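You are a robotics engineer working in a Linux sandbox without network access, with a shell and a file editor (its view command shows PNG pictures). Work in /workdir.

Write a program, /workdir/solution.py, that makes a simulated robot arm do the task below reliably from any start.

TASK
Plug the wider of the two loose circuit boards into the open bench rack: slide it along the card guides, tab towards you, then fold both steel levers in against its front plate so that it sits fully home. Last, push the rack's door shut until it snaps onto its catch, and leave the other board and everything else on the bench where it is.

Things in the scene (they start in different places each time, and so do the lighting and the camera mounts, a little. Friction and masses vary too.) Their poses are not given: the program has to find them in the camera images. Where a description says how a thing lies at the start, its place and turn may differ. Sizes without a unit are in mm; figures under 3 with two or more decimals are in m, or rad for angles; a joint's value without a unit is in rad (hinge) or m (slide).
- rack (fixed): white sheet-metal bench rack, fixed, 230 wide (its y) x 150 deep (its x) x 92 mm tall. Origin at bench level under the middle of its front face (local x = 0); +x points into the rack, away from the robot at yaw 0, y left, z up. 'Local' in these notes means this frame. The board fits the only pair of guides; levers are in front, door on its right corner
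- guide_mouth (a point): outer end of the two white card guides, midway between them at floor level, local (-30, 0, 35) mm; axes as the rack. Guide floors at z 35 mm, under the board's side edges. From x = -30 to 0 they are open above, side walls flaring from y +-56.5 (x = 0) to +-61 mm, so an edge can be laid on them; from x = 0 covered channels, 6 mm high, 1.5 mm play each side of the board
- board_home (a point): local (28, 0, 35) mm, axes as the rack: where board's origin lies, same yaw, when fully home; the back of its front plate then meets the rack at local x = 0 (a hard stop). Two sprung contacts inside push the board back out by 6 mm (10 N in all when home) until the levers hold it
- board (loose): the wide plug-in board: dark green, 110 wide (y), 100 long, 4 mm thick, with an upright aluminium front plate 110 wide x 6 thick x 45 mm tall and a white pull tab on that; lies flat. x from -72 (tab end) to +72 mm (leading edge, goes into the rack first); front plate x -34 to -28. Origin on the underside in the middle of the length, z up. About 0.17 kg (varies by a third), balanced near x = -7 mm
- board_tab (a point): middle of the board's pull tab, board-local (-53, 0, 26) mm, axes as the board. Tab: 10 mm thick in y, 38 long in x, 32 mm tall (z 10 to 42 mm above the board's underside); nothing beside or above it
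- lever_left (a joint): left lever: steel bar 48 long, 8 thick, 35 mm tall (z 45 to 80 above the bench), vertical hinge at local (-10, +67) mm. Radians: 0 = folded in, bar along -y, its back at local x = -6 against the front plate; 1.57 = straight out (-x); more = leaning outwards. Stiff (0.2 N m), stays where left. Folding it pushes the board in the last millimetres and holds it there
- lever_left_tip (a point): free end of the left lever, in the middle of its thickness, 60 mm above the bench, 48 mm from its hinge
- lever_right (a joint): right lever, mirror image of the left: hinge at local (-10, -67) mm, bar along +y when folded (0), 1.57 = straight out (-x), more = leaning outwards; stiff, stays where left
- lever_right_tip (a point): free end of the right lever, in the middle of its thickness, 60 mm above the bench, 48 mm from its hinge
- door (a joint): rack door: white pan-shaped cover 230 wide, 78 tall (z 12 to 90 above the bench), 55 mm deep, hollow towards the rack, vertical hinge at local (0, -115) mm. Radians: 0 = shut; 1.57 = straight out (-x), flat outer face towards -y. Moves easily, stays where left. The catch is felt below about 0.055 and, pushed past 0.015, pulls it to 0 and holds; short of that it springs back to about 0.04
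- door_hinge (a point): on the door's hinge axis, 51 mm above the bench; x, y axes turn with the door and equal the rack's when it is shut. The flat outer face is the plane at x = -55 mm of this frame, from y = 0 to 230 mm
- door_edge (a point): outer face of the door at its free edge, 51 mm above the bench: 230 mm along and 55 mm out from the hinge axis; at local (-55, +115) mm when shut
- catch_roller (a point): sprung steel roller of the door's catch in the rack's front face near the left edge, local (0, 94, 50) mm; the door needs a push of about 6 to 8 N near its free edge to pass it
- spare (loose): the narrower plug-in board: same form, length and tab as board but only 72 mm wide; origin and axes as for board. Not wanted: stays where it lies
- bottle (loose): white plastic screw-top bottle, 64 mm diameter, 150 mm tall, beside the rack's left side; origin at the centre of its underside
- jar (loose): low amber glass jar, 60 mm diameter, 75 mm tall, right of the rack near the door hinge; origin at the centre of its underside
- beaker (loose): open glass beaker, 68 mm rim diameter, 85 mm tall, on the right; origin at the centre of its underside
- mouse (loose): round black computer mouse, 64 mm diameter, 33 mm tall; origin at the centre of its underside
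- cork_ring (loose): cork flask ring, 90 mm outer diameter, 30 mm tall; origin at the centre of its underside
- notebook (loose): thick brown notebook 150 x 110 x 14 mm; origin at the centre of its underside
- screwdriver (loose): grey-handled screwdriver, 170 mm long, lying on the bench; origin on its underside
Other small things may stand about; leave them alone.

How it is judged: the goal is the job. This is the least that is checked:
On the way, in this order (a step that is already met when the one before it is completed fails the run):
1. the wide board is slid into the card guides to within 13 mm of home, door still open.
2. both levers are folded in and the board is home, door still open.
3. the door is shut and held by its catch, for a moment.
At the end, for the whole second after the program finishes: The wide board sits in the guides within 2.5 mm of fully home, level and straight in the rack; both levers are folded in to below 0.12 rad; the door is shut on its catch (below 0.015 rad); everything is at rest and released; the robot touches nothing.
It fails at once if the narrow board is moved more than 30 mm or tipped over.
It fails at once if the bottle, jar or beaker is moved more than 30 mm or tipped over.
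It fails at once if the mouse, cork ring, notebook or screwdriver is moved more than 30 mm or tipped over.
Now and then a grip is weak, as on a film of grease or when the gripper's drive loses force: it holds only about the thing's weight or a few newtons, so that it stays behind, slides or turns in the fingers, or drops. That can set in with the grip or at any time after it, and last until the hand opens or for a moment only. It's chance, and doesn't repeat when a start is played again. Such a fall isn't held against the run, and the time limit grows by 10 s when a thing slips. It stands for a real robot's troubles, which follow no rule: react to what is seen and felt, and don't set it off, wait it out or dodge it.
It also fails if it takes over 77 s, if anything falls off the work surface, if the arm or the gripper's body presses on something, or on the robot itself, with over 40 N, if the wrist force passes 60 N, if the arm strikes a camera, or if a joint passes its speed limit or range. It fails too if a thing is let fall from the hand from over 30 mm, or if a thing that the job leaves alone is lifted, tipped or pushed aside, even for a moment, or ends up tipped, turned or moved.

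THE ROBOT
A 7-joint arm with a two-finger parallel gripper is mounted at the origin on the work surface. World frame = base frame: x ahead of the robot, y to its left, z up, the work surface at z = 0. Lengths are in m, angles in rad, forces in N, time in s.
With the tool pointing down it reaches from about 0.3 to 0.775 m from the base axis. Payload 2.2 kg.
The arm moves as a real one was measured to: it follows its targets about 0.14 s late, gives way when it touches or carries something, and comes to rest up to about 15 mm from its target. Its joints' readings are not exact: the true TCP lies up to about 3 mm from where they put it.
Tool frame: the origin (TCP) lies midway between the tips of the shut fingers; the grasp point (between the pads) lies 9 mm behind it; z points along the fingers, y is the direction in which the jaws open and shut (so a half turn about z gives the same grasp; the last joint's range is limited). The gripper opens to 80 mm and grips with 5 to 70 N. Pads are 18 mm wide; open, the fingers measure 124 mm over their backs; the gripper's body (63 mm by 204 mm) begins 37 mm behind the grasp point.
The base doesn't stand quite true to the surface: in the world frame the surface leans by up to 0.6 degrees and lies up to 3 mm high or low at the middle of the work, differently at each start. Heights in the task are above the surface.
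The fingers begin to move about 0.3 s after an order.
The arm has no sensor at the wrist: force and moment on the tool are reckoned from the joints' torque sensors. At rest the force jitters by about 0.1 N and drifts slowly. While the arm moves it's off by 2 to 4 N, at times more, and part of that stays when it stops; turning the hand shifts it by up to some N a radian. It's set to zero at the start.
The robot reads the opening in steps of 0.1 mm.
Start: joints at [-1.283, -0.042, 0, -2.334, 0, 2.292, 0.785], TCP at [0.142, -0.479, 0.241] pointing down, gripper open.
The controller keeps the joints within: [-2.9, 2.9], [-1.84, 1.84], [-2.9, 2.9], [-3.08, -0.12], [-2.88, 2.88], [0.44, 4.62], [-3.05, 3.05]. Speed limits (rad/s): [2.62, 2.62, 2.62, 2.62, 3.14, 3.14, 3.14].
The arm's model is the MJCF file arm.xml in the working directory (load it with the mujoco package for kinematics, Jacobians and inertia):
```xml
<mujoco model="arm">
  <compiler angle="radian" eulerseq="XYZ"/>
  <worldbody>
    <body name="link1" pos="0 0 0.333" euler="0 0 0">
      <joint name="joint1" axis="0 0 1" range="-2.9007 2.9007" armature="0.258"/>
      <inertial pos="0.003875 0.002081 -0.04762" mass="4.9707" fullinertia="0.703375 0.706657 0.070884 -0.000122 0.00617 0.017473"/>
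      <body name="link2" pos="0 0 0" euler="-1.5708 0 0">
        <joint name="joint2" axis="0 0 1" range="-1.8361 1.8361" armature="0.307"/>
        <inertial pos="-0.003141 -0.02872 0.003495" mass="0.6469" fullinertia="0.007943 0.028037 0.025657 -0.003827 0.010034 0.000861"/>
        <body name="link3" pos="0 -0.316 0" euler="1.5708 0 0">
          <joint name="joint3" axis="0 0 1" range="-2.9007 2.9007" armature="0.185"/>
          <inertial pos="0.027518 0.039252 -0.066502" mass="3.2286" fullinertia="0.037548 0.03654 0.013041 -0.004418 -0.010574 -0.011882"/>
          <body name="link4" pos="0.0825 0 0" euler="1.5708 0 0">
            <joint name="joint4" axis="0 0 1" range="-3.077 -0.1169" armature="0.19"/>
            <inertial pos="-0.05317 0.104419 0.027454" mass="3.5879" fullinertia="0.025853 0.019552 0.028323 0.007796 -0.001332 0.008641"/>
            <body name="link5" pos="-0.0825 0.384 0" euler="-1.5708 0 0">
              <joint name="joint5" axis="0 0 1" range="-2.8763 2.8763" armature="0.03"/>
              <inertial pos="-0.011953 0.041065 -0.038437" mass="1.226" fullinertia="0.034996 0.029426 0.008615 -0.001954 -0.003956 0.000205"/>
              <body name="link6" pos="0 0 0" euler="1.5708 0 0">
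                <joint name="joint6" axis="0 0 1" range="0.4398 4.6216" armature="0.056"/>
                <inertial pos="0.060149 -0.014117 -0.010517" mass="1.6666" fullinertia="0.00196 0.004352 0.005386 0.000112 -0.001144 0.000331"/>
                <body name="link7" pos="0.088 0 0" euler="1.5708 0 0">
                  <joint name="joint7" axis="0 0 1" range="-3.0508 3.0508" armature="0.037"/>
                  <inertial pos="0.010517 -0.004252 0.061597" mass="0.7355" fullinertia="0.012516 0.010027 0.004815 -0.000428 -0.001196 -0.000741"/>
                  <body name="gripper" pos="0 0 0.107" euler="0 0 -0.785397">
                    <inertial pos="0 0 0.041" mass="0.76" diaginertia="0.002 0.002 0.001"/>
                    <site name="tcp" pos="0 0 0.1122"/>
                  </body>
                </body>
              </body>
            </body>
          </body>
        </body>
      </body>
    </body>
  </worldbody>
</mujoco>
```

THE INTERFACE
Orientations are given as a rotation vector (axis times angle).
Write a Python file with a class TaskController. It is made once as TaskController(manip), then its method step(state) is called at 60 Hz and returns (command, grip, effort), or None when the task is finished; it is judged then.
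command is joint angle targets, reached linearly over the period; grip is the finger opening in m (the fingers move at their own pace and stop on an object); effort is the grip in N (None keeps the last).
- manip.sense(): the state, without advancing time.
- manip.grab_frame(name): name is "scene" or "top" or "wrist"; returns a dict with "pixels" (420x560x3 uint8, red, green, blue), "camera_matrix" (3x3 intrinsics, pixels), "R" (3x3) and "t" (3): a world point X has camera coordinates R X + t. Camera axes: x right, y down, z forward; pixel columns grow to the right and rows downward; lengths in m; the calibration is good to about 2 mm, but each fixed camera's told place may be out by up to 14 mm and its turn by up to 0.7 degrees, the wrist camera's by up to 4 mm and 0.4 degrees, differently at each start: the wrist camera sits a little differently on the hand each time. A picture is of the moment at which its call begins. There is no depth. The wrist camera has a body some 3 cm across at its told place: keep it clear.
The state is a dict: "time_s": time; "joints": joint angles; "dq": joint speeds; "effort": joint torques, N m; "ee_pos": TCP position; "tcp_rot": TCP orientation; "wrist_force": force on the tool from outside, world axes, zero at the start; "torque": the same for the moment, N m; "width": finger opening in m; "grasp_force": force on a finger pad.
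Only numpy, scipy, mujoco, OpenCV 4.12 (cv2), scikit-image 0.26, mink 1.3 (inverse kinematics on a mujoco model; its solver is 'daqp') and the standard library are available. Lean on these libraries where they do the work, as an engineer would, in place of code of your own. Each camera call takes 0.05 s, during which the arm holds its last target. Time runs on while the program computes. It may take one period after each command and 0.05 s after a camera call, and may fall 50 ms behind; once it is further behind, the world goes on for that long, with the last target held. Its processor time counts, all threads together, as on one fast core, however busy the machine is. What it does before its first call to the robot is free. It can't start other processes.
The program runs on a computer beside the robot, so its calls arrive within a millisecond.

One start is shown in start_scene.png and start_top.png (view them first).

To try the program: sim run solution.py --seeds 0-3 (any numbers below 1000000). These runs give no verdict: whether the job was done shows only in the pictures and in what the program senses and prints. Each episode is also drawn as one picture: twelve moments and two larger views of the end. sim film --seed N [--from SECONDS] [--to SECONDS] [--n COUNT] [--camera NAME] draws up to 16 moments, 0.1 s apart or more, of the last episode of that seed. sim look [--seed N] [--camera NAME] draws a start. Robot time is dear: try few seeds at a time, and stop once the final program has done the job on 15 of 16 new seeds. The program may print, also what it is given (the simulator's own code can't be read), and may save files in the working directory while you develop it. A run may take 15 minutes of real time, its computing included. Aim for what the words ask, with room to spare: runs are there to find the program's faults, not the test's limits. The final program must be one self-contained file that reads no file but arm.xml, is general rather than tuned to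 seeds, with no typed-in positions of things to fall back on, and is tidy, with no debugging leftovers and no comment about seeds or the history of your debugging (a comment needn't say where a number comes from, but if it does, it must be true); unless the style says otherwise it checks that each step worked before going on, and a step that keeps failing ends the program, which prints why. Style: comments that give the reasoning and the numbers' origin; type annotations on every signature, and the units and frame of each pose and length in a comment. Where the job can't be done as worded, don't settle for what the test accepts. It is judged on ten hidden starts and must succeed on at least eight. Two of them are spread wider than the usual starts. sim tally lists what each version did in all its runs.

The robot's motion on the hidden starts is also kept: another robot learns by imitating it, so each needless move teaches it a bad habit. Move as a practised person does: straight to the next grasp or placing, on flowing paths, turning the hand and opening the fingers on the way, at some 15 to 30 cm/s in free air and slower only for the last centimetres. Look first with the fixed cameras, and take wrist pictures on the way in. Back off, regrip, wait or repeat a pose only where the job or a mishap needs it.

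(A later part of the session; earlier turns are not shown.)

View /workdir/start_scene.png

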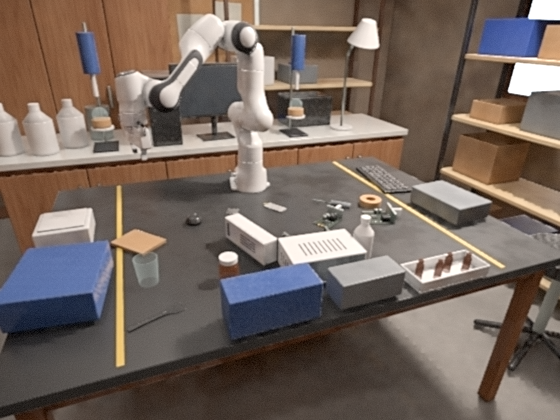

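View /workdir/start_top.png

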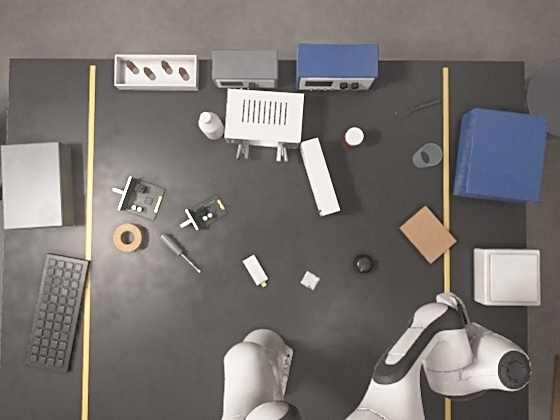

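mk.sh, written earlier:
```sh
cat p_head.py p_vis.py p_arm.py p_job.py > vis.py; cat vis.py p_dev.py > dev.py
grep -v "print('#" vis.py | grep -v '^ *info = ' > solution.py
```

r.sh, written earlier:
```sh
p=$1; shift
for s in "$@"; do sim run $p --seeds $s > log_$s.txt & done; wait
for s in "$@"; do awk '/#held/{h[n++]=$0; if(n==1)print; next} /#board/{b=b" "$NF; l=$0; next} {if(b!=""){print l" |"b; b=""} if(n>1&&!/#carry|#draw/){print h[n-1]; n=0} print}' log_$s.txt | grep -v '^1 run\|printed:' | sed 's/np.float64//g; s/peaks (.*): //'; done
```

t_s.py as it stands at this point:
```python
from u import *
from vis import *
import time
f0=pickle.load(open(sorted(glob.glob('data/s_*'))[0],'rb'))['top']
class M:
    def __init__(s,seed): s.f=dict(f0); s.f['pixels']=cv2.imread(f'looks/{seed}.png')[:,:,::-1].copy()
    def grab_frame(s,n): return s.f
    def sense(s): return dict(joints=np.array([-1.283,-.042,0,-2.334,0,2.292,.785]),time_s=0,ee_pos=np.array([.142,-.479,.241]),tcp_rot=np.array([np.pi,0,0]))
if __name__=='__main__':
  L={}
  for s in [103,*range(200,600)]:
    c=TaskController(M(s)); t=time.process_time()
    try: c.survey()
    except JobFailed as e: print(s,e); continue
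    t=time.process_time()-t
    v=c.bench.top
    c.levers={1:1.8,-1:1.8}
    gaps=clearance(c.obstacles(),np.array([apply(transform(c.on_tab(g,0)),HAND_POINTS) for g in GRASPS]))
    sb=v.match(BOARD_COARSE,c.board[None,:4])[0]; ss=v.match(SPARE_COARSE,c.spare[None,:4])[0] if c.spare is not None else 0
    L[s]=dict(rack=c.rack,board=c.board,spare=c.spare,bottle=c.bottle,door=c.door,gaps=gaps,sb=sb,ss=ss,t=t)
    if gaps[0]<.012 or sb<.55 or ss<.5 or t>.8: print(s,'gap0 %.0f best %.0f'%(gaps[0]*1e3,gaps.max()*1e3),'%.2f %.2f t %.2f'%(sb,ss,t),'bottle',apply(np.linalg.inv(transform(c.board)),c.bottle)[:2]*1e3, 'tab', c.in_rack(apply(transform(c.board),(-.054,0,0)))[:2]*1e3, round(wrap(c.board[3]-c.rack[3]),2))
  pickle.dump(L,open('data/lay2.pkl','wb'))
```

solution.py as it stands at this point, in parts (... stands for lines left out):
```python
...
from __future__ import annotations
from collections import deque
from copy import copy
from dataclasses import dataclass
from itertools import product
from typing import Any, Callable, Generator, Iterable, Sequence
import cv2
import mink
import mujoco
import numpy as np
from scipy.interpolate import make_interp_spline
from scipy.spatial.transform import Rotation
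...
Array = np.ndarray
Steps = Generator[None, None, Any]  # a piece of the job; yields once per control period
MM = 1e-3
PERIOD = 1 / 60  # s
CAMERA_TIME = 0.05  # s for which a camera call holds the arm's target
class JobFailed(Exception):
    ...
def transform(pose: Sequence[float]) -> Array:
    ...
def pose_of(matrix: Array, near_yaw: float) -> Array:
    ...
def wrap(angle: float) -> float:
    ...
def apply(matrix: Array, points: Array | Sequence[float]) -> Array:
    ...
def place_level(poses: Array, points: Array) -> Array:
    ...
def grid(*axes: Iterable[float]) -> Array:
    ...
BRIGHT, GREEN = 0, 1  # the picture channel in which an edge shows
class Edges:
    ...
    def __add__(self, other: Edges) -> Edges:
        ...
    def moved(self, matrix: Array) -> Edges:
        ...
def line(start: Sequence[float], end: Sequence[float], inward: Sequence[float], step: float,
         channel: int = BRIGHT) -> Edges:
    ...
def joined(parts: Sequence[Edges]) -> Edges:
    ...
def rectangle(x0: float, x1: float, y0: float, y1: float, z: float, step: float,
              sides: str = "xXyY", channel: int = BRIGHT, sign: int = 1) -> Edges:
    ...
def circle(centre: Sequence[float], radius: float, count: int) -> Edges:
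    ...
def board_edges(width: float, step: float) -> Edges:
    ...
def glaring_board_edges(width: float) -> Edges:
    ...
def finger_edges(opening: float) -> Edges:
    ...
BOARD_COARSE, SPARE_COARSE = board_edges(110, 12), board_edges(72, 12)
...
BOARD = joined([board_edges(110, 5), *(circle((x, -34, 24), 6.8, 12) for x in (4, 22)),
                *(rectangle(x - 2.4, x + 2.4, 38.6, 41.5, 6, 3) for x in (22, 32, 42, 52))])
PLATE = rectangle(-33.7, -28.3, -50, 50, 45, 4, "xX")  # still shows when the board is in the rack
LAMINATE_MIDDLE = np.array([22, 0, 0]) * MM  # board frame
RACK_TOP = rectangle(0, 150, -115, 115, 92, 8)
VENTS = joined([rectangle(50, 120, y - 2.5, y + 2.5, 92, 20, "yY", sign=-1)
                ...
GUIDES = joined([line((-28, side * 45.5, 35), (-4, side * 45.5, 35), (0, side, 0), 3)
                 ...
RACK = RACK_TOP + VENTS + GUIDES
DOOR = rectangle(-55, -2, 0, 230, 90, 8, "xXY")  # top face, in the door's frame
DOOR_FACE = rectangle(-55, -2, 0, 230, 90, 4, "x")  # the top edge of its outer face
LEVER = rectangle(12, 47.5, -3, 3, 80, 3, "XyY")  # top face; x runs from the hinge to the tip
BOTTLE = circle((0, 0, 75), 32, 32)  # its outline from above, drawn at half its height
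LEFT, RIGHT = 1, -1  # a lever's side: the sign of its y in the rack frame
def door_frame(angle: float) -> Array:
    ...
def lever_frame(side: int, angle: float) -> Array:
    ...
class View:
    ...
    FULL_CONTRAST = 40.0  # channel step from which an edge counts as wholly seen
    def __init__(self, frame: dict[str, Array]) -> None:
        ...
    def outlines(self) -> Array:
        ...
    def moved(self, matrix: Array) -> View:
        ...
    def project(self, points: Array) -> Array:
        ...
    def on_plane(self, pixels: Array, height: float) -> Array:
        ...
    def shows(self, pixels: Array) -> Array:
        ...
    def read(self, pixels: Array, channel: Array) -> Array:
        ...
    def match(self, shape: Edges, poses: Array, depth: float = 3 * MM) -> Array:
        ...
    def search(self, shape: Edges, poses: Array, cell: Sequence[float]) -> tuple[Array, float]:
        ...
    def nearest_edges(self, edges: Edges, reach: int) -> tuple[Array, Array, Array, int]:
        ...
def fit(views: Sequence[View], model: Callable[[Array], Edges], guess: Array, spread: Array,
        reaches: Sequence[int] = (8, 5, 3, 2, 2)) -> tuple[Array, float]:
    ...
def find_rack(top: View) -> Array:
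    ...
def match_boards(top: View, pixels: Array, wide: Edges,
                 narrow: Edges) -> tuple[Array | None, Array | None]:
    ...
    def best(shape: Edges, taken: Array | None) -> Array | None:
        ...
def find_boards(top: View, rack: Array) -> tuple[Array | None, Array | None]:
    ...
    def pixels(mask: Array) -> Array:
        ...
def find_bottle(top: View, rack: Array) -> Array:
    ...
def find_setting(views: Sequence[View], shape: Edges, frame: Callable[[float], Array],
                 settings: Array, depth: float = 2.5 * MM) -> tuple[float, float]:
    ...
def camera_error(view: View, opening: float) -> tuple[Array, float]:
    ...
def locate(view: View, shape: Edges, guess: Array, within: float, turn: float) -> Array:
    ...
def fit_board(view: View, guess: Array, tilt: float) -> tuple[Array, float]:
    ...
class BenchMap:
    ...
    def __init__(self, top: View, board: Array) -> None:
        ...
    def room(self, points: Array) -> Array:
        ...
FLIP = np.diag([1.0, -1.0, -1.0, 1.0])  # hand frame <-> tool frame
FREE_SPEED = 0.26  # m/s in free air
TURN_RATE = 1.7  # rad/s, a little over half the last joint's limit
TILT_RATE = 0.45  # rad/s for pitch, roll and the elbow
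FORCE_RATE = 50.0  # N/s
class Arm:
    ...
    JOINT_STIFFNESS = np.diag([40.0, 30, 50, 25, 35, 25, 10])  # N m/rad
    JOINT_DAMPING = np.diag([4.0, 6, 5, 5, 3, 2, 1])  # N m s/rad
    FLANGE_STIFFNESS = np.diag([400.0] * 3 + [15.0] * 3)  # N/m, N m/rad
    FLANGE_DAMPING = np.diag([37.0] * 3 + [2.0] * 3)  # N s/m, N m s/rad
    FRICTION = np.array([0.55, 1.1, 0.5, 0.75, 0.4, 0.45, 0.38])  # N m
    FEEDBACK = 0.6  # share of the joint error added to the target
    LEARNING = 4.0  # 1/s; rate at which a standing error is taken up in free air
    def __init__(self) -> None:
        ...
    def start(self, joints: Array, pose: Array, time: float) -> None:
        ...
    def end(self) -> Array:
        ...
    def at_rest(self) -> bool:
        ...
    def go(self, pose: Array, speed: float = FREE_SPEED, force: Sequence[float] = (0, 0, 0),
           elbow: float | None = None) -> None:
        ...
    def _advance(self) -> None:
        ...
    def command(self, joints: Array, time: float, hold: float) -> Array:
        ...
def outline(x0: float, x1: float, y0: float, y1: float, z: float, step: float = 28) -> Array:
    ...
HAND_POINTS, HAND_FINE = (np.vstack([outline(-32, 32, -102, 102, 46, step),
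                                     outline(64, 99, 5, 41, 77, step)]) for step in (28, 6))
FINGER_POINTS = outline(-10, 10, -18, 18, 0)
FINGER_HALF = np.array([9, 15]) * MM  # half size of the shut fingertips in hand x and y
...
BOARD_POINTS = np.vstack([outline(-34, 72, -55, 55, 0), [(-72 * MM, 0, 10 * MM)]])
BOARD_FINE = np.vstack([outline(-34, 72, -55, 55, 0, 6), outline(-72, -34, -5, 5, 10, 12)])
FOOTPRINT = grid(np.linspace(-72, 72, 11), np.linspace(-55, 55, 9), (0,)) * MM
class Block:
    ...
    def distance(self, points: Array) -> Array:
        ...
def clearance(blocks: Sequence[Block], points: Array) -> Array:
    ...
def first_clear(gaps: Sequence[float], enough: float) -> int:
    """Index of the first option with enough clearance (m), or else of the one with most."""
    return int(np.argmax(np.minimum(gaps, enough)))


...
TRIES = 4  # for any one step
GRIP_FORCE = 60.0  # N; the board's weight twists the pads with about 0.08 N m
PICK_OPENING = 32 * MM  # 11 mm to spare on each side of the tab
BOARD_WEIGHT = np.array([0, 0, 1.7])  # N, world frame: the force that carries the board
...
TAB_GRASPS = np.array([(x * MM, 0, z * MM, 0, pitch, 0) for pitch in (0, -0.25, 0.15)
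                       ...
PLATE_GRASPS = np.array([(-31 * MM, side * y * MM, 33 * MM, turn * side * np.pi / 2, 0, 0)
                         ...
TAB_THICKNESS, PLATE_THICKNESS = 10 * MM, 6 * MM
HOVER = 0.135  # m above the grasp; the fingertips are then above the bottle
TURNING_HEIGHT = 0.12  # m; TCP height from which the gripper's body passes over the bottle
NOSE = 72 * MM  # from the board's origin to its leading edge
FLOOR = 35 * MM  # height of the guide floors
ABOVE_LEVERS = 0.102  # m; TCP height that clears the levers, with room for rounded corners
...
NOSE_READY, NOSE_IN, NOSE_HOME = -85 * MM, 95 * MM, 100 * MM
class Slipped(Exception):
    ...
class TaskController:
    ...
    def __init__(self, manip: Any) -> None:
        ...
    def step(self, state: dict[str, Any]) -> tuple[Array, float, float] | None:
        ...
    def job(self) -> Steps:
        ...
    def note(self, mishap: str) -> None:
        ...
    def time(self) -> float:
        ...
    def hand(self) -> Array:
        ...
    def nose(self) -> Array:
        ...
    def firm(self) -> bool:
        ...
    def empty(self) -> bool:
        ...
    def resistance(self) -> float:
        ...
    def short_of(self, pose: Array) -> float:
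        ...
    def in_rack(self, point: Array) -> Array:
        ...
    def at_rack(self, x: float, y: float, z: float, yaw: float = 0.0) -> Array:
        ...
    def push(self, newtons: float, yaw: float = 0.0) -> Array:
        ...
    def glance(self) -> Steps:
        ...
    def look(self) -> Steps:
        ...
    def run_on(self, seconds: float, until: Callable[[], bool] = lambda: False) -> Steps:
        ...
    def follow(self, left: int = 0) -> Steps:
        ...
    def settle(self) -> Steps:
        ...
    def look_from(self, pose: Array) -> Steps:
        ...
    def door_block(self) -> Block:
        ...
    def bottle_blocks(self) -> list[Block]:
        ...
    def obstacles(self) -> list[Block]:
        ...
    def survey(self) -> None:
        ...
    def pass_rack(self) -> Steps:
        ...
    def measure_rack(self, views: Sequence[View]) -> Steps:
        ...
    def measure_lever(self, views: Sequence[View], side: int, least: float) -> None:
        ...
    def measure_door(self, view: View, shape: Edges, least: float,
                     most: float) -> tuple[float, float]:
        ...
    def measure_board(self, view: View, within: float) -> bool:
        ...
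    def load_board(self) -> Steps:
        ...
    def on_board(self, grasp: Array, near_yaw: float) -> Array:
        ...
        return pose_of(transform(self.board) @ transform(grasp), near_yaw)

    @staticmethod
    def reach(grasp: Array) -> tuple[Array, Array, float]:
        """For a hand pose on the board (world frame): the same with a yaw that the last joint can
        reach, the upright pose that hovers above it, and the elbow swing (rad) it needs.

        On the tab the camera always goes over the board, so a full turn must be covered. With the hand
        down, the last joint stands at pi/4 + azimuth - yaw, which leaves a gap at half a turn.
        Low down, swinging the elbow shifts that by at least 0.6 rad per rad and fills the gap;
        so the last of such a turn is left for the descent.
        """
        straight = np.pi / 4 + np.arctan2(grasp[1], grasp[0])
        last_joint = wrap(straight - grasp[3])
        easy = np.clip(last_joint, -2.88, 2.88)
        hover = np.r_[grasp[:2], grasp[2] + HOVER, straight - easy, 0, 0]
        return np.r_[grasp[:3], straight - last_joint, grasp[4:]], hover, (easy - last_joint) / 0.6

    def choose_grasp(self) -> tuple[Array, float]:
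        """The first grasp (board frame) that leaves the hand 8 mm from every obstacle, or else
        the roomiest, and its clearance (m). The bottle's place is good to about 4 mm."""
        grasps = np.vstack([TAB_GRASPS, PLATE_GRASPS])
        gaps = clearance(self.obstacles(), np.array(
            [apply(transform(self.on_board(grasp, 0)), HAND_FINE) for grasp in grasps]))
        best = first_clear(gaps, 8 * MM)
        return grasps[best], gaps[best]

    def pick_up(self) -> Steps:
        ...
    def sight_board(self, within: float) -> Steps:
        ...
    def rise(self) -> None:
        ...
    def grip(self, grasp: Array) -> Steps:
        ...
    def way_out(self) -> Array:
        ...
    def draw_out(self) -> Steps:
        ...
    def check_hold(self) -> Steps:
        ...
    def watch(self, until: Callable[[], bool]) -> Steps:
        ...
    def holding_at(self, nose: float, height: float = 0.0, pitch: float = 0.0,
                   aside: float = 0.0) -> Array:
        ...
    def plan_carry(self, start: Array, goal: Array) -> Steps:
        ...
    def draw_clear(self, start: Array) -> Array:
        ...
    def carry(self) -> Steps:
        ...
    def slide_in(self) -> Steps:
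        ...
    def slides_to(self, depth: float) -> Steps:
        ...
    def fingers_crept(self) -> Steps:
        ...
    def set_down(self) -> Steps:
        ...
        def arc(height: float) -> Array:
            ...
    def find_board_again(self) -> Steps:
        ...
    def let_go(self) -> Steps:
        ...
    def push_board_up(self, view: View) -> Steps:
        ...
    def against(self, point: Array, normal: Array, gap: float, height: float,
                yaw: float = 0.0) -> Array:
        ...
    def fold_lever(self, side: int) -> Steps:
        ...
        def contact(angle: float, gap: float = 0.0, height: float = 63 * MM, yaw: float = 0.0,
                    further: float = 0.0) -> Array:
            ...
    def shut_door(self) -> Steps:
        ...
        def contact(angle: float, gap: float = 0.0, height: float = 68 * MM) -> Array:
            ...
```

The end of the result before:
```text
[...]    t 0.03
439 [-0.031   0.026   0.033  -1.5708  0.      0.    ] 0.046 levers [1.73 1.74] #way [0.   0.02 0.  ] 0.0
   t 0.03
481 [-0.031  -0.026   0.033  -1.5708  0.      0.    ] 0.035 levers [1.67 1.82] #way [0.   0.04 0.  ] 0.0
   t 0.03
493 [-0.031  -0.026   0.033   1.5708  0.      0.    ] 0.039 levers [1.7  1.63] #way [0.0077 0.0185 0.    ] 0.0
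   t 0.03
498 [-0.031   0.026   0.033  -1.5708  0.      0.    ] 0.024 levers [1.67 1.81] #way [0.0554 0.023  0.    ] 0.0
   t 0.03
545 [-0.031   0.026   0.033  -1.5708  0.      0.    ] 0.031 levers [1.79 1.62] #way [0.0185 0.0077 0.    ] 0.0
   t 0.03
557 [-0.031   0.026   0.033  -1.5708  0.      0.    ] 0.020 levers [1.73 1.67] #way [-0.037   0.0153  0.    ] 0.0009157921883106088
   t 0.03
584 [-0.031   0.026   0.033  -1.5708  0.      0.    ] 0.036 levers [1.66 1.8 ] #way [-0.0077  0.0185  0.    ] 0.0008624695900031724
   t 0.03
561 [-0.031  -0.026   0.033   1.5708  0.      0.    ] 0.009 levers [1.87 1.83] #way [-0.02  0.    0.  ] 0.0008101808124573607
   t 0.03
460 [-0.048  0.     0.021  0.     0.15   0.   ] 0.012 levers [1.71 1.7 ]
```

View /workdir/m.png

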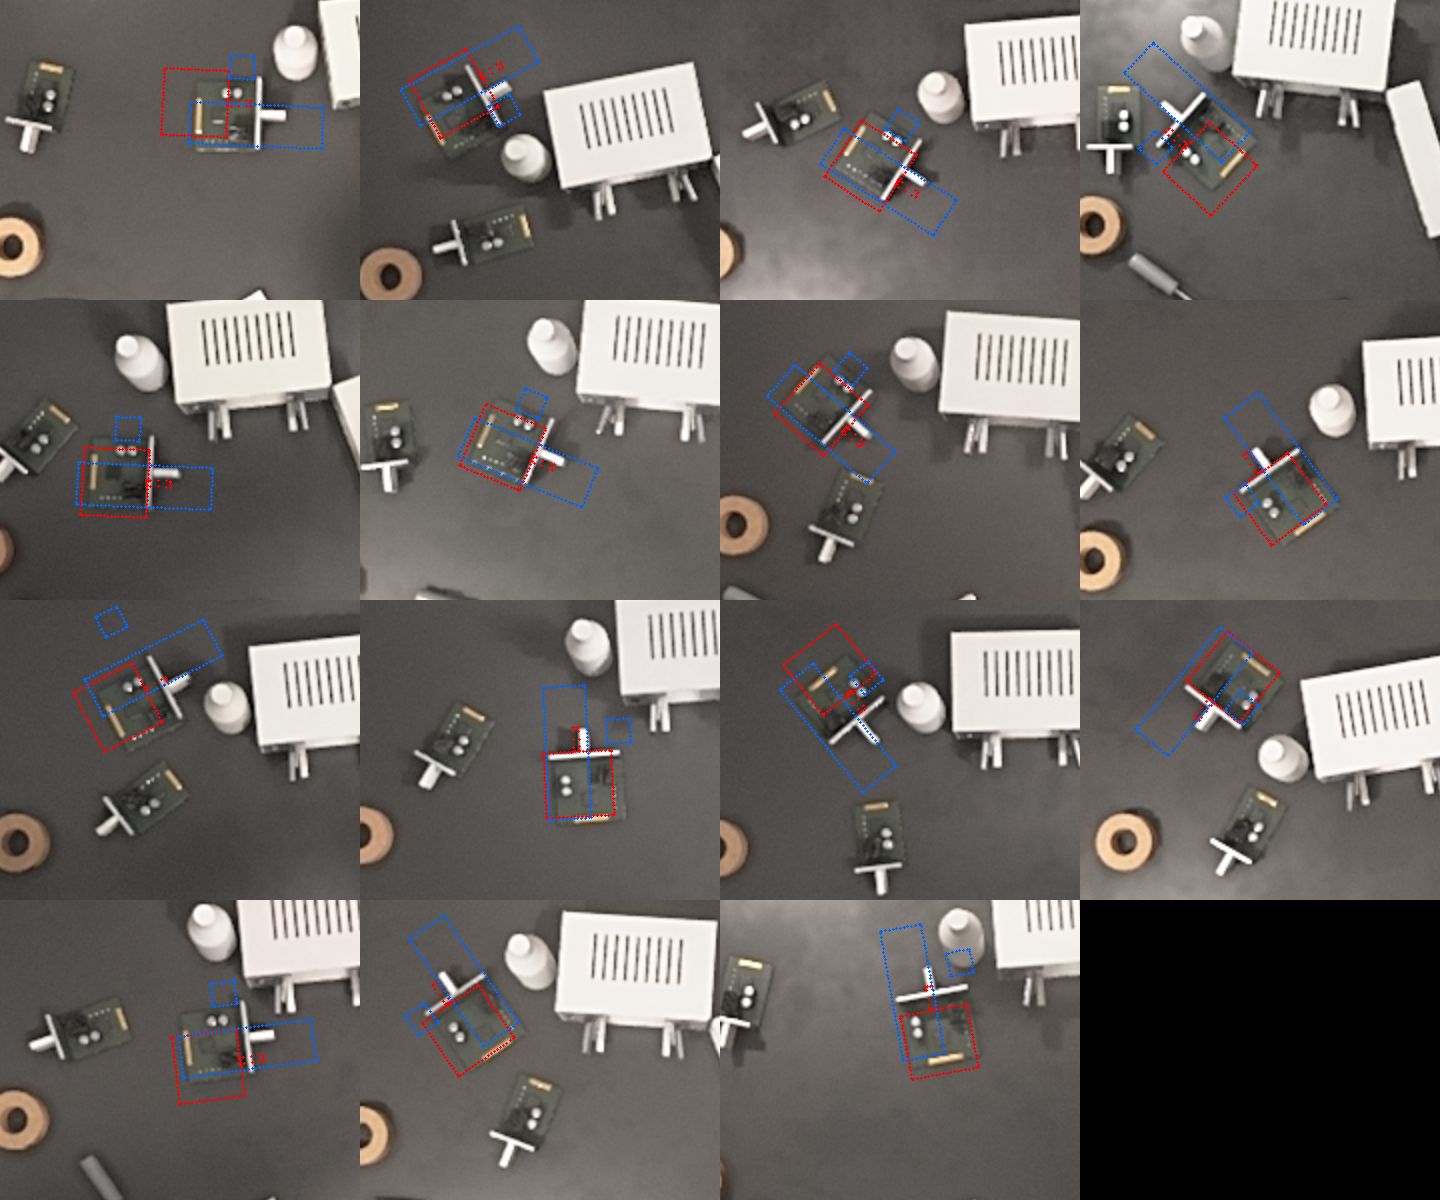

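```bash
cd /workdir && python - <<'E'
s=open('p_job.py').read()
def rep(a,b,n=1):
    global s
    assert s.count(a)==n,(a,s.count(a))
    s=s.replace(a,b)
rep('''        On the tab the camera always goes over the board, so a full turn must be covered. With the hand
        down, the last joint stands at pi/4 + azimuth - yaw, which leaves a gap at half a turn.
''','''        On the tab the camera goes over the board, so a full turn must be covered. With the hand
        down, the last joint stands at pi/4 + azimuth - yaw, which leaves a gap at half a turn.
''')
rep('''        """The first grasp (board frame) that leaves the hand 8 mm from every obstacle, or else
        the roomiest, and its clearance (m). The bottle's place is good to about 4 mm."""
''','''        """The first grasp (board frame) with enough room for the hand, or else the nearest to
        that, and its clearance (m). The bottle's place is good to about 4 mm, so 8 mm will do
        on the tab; the plate offers more choice, so 15 mm are asked there."""
''')
rep("best = first_clear(gaps, 8 * MM)\n        print('#grasp'","""enough = np.repeat((8 * MM, 15 * MM), (len(TAB_GRASPS), len(PLATE_GRASPS)))
        best = first_clear(gaps / enough, 1.0)
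        print('#grasp'""")
rep('"""Index of the first option with enough clearance (m), or else of the one with most."""','"""Index of the first option with enough clearance, or else of the one with most."""')
open('p_job.py','w').write(s)
E
sh mk.sh; sh r.sh dev.py 103 481 460 550 | grep -v '#score'; sim tally | tail -3
```

```text
seed 103: ran (5.3 s, 0.78 s of it while the program computed)
  {'wrist_N': 2.12, 'joint_speed': 0.19}
    Traceback (most recent call last):
      File "/workdir/dev.py", line 1508, in step
        r = super().step(st)
      File "/workdir/dev.py", line 694, in step
        next(self.steps)
        ~~~~^^^^^^^^^^^^
      File "/workdir/dev.py", line 708, in job
        yield from self.load_board()
      File "/workdir/dev.py", line 943, in load_board
        yield from self.pick_up()
      File "/workdir/dev.py", line 997, in pick_up
        yield from self.grip(grasp)
      File "/workdir/dev.py", line 1026, in grip
        print('#grasp', gaps[0], grasp, elbow)
                        ^^^^
    NameError: name 'gaps' is not defined
    #lever seen 1.63 0.96
    #lever seen 1.62 0.96
    #grasp 0.0 [-0.031   0.044   0.033  -1.5708  0.      0.    ] 0.02892892952531846
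    #cam [([1.6, 3.2, -0.5], 0.67), ([0.6, 3.2, -1.6], 0.48), ([1.6, 3.2, -0.6], 0.75), ([1.6, 3.2, -0.7], 0.64)]
    #rack [ 0.6089 -0.2043 -0.0012  0.1412  0.0006 -0.0002] 0.95 [-0.0006 -0.0259 -0.0012 -0.0035  0.0006 -0.0002]
    #lever seen 1.64 0.96
    #lever seen 1.62 0.83
    #board 3.95 [ 0.5845  0.0572 -0.0025  1.5208] 0.91 | 0.91
    #grasp 0.0 [-0.031   0.026   0.033  -1.5708  0.      0.    ] 0.017024170793157142
    Traceback (most recent call last):
      File "/workdir/dev.py", line 1508, in step
        r = super().step(st)
      File "/workdir/dev.py", line 694, in step
        next(self.steps)
        ~~~~^^^^^^^^^^^^
      File "/workdir/dev.py", line 708, in job
        yield from self.load_board()
      File "/workdir/dev.py", line 943, in load_board
        yield from self.pick_up()
      File "/workdir/dev.py", line 997, in pick_up
        yield from self.grip(grasp)
      File "/workdir/dev.py", line 1026, in grip
        print('#grasp', gaps[0], grasp, elbow)
                        ^^^^
    NameError: name 'gaps' is not defined
    
    data/r_0.609_-0.204.pkl
seed 103 drawn, picture: /workdir/pics/film_38_103.png
seed 481: ran (5.13 s, 0.28 s of it while the program computed)
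  {'wrist_N': 2.0, 'joint_speed': 0.23}
    Traceback (most recent call last):
      File "/workdir/dev.py", line 1508, in step
        r = super().step(st)
      File "/workdir/dev.py", line 694, in step
        next(self.steps)
        ~~~~^^^^^^^^^^^^
      File "/workdir/dev.py", line 708, in job
        yield from self.load_board()
      File "/workdir/dev.py", line 943, in load_board
        yield from self.pick_up()
      File "/workdir/dev.py", line 997, in pick_up
        yield from self.grip(grasp)
      File "/workdir/dev.py", line 1026, in grip
        print('#grasp', gaps[0], grasp, elbow)
                        ^^^^
    NameError: name 'gaps' is not defined
    #lever seen 1.69 0.88
    #lever seen 1.78 1.00
    #grasp 0.0 [-0.031  -0.026   0.033  -1.5708  0.      0.    ] 0.03773644711371953
    #cam [([-0.6, 0.2, -2.5], 0.92), ([-0.5, 0.2, -2.5], 0.91), ([-1.0, 0.2, -2.6], 0.67), ([-0.9, 0.2, -2.6], 0.72)]
    #rack [ 0.5697 -0.0797  0.0028  0.1269  0.0002 -0.0032] 0.95 [ 0.0062  0.0066  0.0028  0.0034  0.0002 -0.0032]
    #lever seen 1.65 0.83
    #lever seen 1.76 0.62
    #board 3.77 [ 0.6361  0.2137 -0.0017  2.0715] 0.88 | 0.88
    #grasp 0.0 [-0.031  -0.026   0.033  -1.5708  0.      0.    ] 0.03411508490979367
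    Traceback (most recent call last):
      File "/workdir/dev.py", line 1508, in step
        r = super().step(st)
      File "/workdir/dev.py", line 694, in step
        next(self.steps)
        ~~~~^^^^^^^^^^^^
      File "/workdir/dev.py", line 708, in job
        yield from self.load_board()
      File "/workdir/dev.py", line 943, in load_board
        yield from self.pick_up()
      File "/workdir/dev.py", line 997, in pick_up
        yield from self.grip(grasp)
      File "/workdir/dev.py", line 1026, in grip
        print('#grasp', gaps[0], grasp, elbow)
                        ^^^^
    NameError: name 'gaps' is not defined
    
    data/r_0.570_-0.080.pkl
seed 481 drawn, picture: /workdir/pics/film_37_481.png
seed 460: ran (5.46 s, 0.17 s of it while the program computed)
  {'wrist_N': 2.02, 'joint_speed': 0.25}
    Traceback (most recent call last):
      File "/workdir/dev.py", line 1508, in step
        r = super().step(st)
      File "/workdir/dev.py", line 694, in step
        next(self.steps)
        ~~~~^^^^^^^^^^^^
      File "/workdir/dev.py", line 708, in job
        yield from self.load_board()
      File "/workdir/dev.py", line 943, in load_board
        yield from self.pick_up()
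      File "/workdir/dev.py", line 997, in pick_up
        yield from self.grip(grasp)
      File "/workdir/dev.py", line 1026, in grip
        print('#grasp', gaps[0], grasp, elbow)
                        ^^^^
    NameError: name 'gaps' is not defined
    #lever seen 1.71 0.58
    #lever seen 1.71 0.88
    #grasp 0.005153871570781966 [-0.048  0.     0.021  0.     0.     0.   ] 0.009421859023018215
    #cam [([0.9, 3.0, -3.9], 0.58), ([2.2, 3.0, -1.2], 0.42), ([2.1, 3.0, -1.3], 0.62), ([2.2, 3.1, -1.3], 0.53)]
    #rack [ 0.5358  0.0576 -0.001  -0.0023  0.0002  0.0015] 0.88 [ 0.0116 -0.0015 -0.001  -0.0081  0.0002  0.0015]
    #lever seen 1.71 0.63
    #lever seen 1.71 1.00
    #board 4.11 [ 0.5759  0.3893 -0.0003  0.9337] 0.94 | 0.26 0.94
    #grasp 0.001332586285720275 [-0.048  0.     0.021  0.     0.15   0.   ] 0.012360565838311353
    Traceback (most recent call last):
      File "/workdir/dev.py", line 1508, in step
        r = super().step(st)
      File "/workdir/dev.py", line 694, in step
        next(self.steps)
        ~~~~^^^^^^^^^^^^
      File "/workdir/dev.py", line 708, in job
        yield from self.load_board()
      File "/workdir/dev.py", line 943, in load_board
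        yield from self.pick_up()
      File "/workdir/dev.py", line 997, in pick_up
        yield from self.grip(grasp)
      File "/workdir/dev.py", line 1026, in grip
        print('#grasp', gaps[0], grasp, elbow)
                        ^^^^
    NameError: name 'gaps' is not defined
    
    data/r_0.536_0.058.pkl
seed 460 drawn, picture: /workdir/pics/film_36_460.png
seed 550: ran (5.97 s, 0.73 s of it while the program computed)
  {'wrist_N': 2.05, 'joint_speed': 0.27}
    Traceback (most recent call last):
      File "/workdir/dev.py", line 1508, in step
        r = super().step(st)
      File "/workdir/dev.py", line 694, in step
        next(self.steps)
        ~~~~^^^^^^^^^^^^
      File "/workdir/dev.py", line 708, in job
        yield from self.load_board()
      File "/workdir/dev.py", line 943, in load_board
        yield from self.pick_up()
      File "/workdir/dev.py", line 997, in pick_up
        yield from self.grip(grasp)
      File "/workdir/dev.py", line 1026, in grip
        print('#grasp', gaps[0], grasp, elbow)
                        ^^^^
    NameError: name 'gaps' is not defined
    #lever seen 1.62 0.92
    #lever seen 1.78 0.85
    #grasp 0.022 [-0.054  0.     0.021  0.     0.     0.   ] 0.022
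    #cam [([-0.9, -1.2, 1.6], 0.98), ([-1.0, -1.2, 1.5], 0.81), ([-1.2, -1.2, 1.3], 0.97), ([-1.1, -1.1, -1.0], 0.72)]
    #rack [ 0.5776  0.0778  0.0037  0.0709 -0.0014 -0.0013] 0.70 [-0.0022 -0.0017  0.0037 -0.0027 -0.0014 -0.0013]
    #lever seen 1.59 0.73
    #lever seen 1.80 0.60
    #board 4.62 [0.5251 0.3864 0.0044 2.5464] 0.53 | 0.53
    #grasp 0.02274309318609234 [-0.054  0.     0.021  0.     0.     0.   ] 0.02274309318609234
    Traceback (most recent call last):
      File "/workdir/dev.py", line 1508, in step
        r = super().step(st)
      File "/workdir/dev.py", line 694, in step
        next(self.steps)
        ~~~~^^^^^^^^^^^^
      File "/workdir/dev.py", line 708, in job
        yield from self.load_board()
      File "/workdir/dev.py", line 943, in load_board
        yield from self.pick_up()
      File "/workdir/dev.py", line 997, in pick_up
        yield from self.grip(grasp)
      File "/workdir/dev.py", line 1026, in grip
        print('#grasp', gaps[0], grasp, elbow)
                        ^^^^
    NameError: name 'gaps' is not defined
    
    data/r_0.578_0.078.pkl
seed 550 drawn, picture: /workdir/pics/film_35_550.png
version 23, dev.py: 1 runs, on seeds 103; peak wrist force 41 N, highest fall 0 mm, largest shift of a thing to be left alone 18 mm
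version 24, dev.py: 4 runs, on seeds 103,460,481,550; peak wrist force 2 N, highest fall 0 mm, largest shift of a thing to be left alone 0 mm
The program as it stands hasn't run.
```

```bash
cd /workdir && sed -i "/print('#grasp', gaps\[0\], grasp, elbow)/d" p_job.py; sed -i "/print('#score/d" p_vis.py; sh mk.sh; sh r.sh dev.py 103 481 460 550 | grep -v '#cam\|#lever seen'; sim tally | tail -2
```

```text
seed 103: ran (28.17 s, 0.64 s of it while the program computed)
  {'wrist_N': 20.61, 'joint_speed': 0.62}
    #grasp 0.0 [-0.031   0.044   0.033  -1.5708  0.      0.    ] 0.02892892952531846
    #rack [ 0.6089 -0.2044 -0.0011  0.1413  0.0007 -0.0003] 0.94 [-0.0005 -0.0259 -0.0011 -0.0033  0.0007 -0.0003]
    #board 3.81 [ 0.5845  0.0572 -0.0024  1.5211] 0.88 | 0.88
    #grasp 0.0 [-0.031   0.026   0.033  -1.5708  0.      0.    ] 0.01700033429273443
    #board 4.61 [ 0.5842  0.0591 -0.001   1.5235] 0.71 | 0.88 0.85 0.82 0.71
    #way [0.023  0.0554 0.    ] 0.0
    #grasp 0.02560821158097474 [-0.054  0.     0.021  0.     0.     0.   ] 0.02560821158097474
    #board 7.84 [ 0.6092  0.1129 -0.0024  1.5111] 0.83 | 0.83
    #grasp 0.023148635870298074 [-0.054  0.     0.021  0.     0.     0.   ] 0.023148635870298074
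    #held 9.31 [ 0.0544 -0.     -0.0207 -0.0006  0.0015 -0.0094] 0.61 0.00969 60
    #board 8.46 [ 0.6089  0.1132 -0.0012  1.5205] 0.69 | 0.82 0.77 0.69
    #draw 0.06760113659183306 (0.0, 0.0)
    #carry (0.065, array([-0.2,  0.1,  0. ]), (0.02223342134819378), (0.0), (3.5586639737960497))
    #held 12.34 [ 0.0544 -0.0002 -0.0208 -0.001   0.0017 -0.0082] 0.65 0.00969 60
    #crept 0.1 0.52
    #in [ 0.0202 -0.0003  0.0344  0.003  -0.0003 -0.0047] 0.7374395474833745
    #lever start 0.0 0.0 0.024517694489203955 0.024517694489203955
    #lever end 0.5 14.2
    #lever start 0.0 0.0 0.04588786040688131 0.04588786040688131
    #lever end -0.5 14.5
    VERIFY levers [array([0.04 , 0.885]), array([0.03 , 0.462])] tab (-2.090586481385863e-05, 0.8)
    #door -1.0 -0.003 1.00
    Done at 26.8 s: board home, levers folded, door on its catch.
    data/r_0.609_-0.204.pkl
seed 103 drawn, picture: /workdir/pics/film_42_103.png
seed 481: ran (28.33 s, 0.23 s of it while the program computed)
  {'wrist_N': 23.85, 'joint_speed': 0.62}
    #grasp 0.0 [-0.031  -0.026   0.033  -1.5708  0.      0.    ] 0.03773644711371953
    #rack [ 0.5698 -0.0797  0.0029  0.1271  0.0003 -0.003 ] 0.93 [ 0.0063  0.0066  0.0029  0.0036  0.0003 -0.003 ]
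    #board 3.73 [ 0.6362  0.2137 -0.0016  2.0713] 0.87 | 0.87
    #grasp 0.0 [-0.031  -0.026   0.033  -1.5708  0.      0.    ] 0.034133900109548164
    #board 4.68 [0.6364 0.2145 0.001  2.0728] 0.75 | 0.84 0.85 0.85 0.70 0.75
    #way [0.   0.04 0.  ] 0.0
    #grasp 0.021658171744142137 [-0.054  0.     0.021  0.     0.     0.   ] 0.021658171744142137
    #board 7.72 [0.6386 0.2559 0.0001 2.0606] 0.89 | 0.89
    #grasp 0.023005203214810928 [-0.054  0.     0.021  0.     0.     0.   ] 0.023005203214810928
    #held 9.18 [ 0.0541 -0.     -0.0207  0.0037  0.0046 -0.0147] 0.63 0.00969 60
    #board 8.32 [0.6378 0.2556 0.0017 2.0706] 0.73 | 0.84 0.84 0.73
    #draw 0.05810180496110939 (0.0, 0.0)
    #carry (0.065, array([-0.2,  0.2,  0.5]), (0.017595982679626063), (0.3333333333333333), (5.1138178036325375))
    #held 12.67 [ 0.0541 -0.0001 -0.0207  0.0042  0.0005 -0.012 ] 0.61 0.00969 60
    #crept 0.0 0.70
    #in [ 0.0205  0.0003  0.0353  0.0046 -0.0028 -0.0041] -0.08552579847864396
    #lever start 0.0 0.0 0.015254231153630912 0.015254231153630912
    #lever end 0.8 13.7
    #lever start 0.0 0.0 0.017653550469137302 0.017653550469137302
    #lever end 0.1 13.7
    VERIFY levers [array([0.043, 0.577]), array([0.014, 0.731])] tab (-6.267360389102497e-05, 0.8)
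    #door -0.6 -0.005 0.64
    Done at 27.0 s: board home, levers folded, door on its catch.
    data/r_0.570_-0.080.pkl
seed 481 drawn, picture: /workdir/pics/film_40_481.png
seed 460: ran (24.57 s, 0.17 s of it while the program computed)
  {'wrist_N': 24.57, 'joint_speed': 0.39}
    #grasp 0.005153871570781966 [-0.048  0.     0.021  0.     0.     0.   ] 0.009421859023018215
    #rack [ 0.5358  0.0576 -0.001  -0.0023  0.0002  0.0015] 0.86 [ 0.0116 -0.0015 -0.001  -0.0081  0.0002  0.0015]
    #board 4.10 [ 0.5759  0.3893 -0.0004  0.9336] 0.93 | 0.23 0.93
    #grasp 0.0013399191951034126 [-0.048  0.     0.021  0.     0.15   0.   ] 0.012365426591562418
    #held 5.73 [ 0.0511 -0.0001 -0.0138 -0.0029 -0.1649 -0.0024] 0.52 0.00969 60
    #board 4.87 [0.576  0.3913 0.0005 0.9335] 0.75 | 0.84 0.91 0.87 0.75
    #draw 0.011559313298395752 (0.0, 0.0)
    #carry (0.065, array([-0.2,  0. ,  0.5]), (0.01742506896770047), (0.47619047619047616), (4.551984396553023))
    #held 8.67 [ 0.051   0.     -0.0142 -0.0033 -0.1535  0.0049] 0.57 0.00969 60
    #crept -0.0 0.83
    #in [ 0.0206  0.0015  0.0341 -0.0058 -0.0028  0.005 ] 2.23573072563786
    #lever start 0.0 0.0 0.017970906044545414 0.017970906044545414
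    #lever end 0.5 16.7
    #lever start 0.0 0.0 0.034723613746840964 0.034723613746840964
    #lever end -0.2 15.0
    VERIFY levers [array([0.04 , 0.846]), array([0.017, 0.962])] tab (5.7535835335299085e-05, 0.8)
    #door -0.6 -0.002 0.68
    Done at 23.2 s: board home, levers folded, door on its catch.
    data/r_0.536_0.058.pkl
seed 460 drawn, picture: /workdir/pics/film_39_460.png
seed 550: ran (25.17 s, 0.64 s of it while the program computed)
  {'wrist_N': 25.43, 'joint_speed': 0.47}
    #grasp 0.022 [-0.054  0.     0.021  0.     0.     0.   ] 0.022
    #rack [ 0.5776  0.0778  0.0037  0.071  -0.0013 -0.0014] 0.67 [-0.0022 -0.0017  0.0037 -0.0026 -0.0013 -0.0014]
    #board 4.53 [0.5252 0.3863 0.0054 2.5407] 0.55 | 0.55
    #grasp 0.023702158920485033 [-0.054  0.     0.021  0.     0.     0.   ] 0.023702158920485033
    #held 6.33 [ 0.054   0.0001 -0.0201 -0.0084 -0.0001  0.0071] 0.57 0.00969 60
    #board 5.49 [0.5243 0.3875 0.0038 2.5501] 0.71 | 0.49 0.56 0.87 0.83 0.71
    #draw 0.01766768467111803 (0.0, 0.0)
    #carry (0.085, array([-0.2,  0. ,  0.5]), (0.02859037164331818), (0.6190476190476191), (5.133482278842322))
    #held 9.38 [ 0.054   0.     -0.02   -0.0037  0.0023  0.003 ] 0.65 0.00969 60
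    #crept 0.0 0.94
    #in [ 0.0206 -0.0002  0.0348 -0.0007 -0.0032 -0.0051] -0.06736629356774221
    #lever start 0.0 0.0 0.014718965930364892 0.014718965930364892
    #lever end 0.5 16.1
    #lever start 0.0 0.0 0.022927891671468914 0.022927891671468914
    #lever end -0.2 14.1
    VERIFY levers [array([0.011, 0.615]), array([-0.001,  0.5  ])] tab (-0.00044417680067575585, 0.9)
    #door -0.5 -0.004 0.76
    Done at 23.8 s: board home, levers folded, door on its catch.
    data/r_0.578_0.078.pkl
seed 550 drawn, picture: /workdir/pics/film_41_550.png
version 25, dev.py: 4 runs, on seeds 103,460,481,550; peak wrist force 25 N, highest fall 0 mm, largest shift of a thing to be left alone 130 mm
The program as it stands hasn't run.
```

```bash
cd /workdir && python - <<'E'
import cv2,numpy as np
o=[]
for n,s in (('42_103',103),('40_481',481),('39_460',460),('41_550',550)):
    f=cv2.imread(f'pics/film_{n}.png')[675:,600:]; a=cv2.resize(cv2.imread(f'looks/{s}.png'),(600,450)); o.append(np.hstack([a,f])[30:380])
cv2.imwrite('m.png',np.vstack(o))
E
```

View /workdir/m.png

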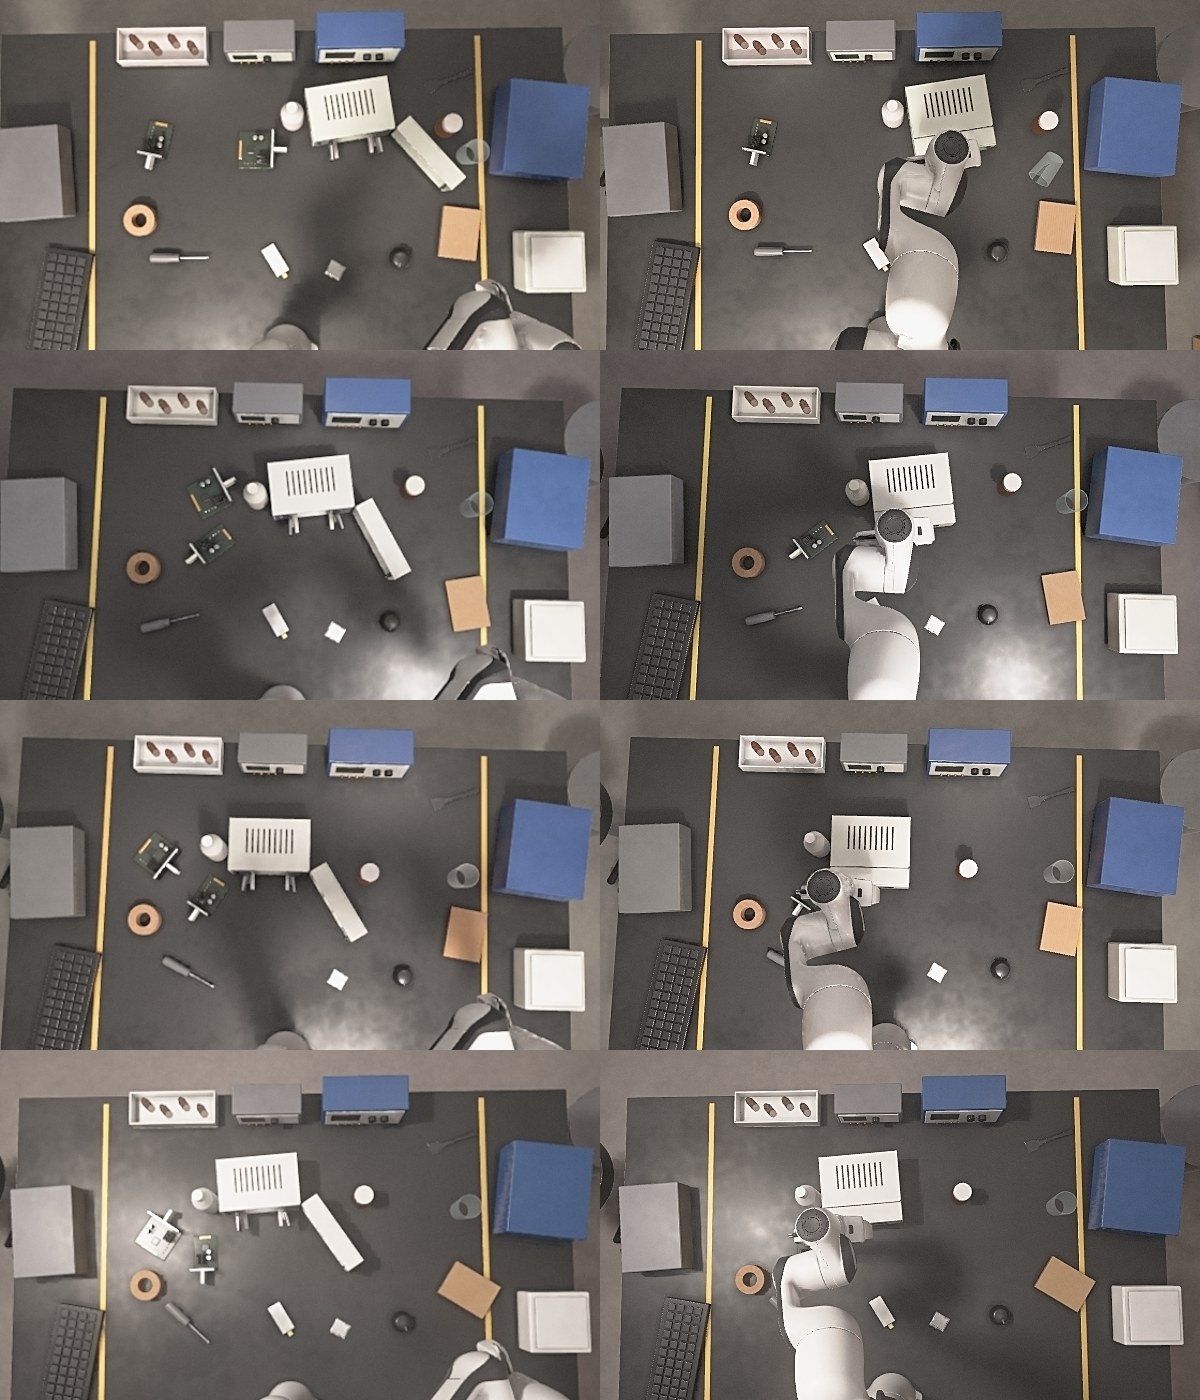

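```bash
cd /workdir && cat > t_n.py <<'E'
from t_s import *
L=pickle.load(open('data/lay2.pkl','rb'))
o=[]
for s in [103,*range(200,223)]:
    im=cv2.imread(f'looks/{s}.png')[85:215,360:490]; im=cv2.resize(im,None,fx=2,fy=2,interpolation=cv2.INTER_CUBIC); cv2.putText(im,str(s),(4,16),0,.6,(0,255,255),2); o.append(im)
cv2.imwrite('m.png',np.vstack([np.hstack(o[i:i+6]) for i in range(0,len(o),6)]))
R=np.array([[*l['rack'][[0,1,3]],l['door']] for l in L.values()]); print(R.min(0),R.max(0))
E
python t_n.py
```

View /workdir/m.png

```text
[ 0.5154 -0.2527 -0.22    1.8122] [0.703  0.1365 0.2361 2.1867]
```

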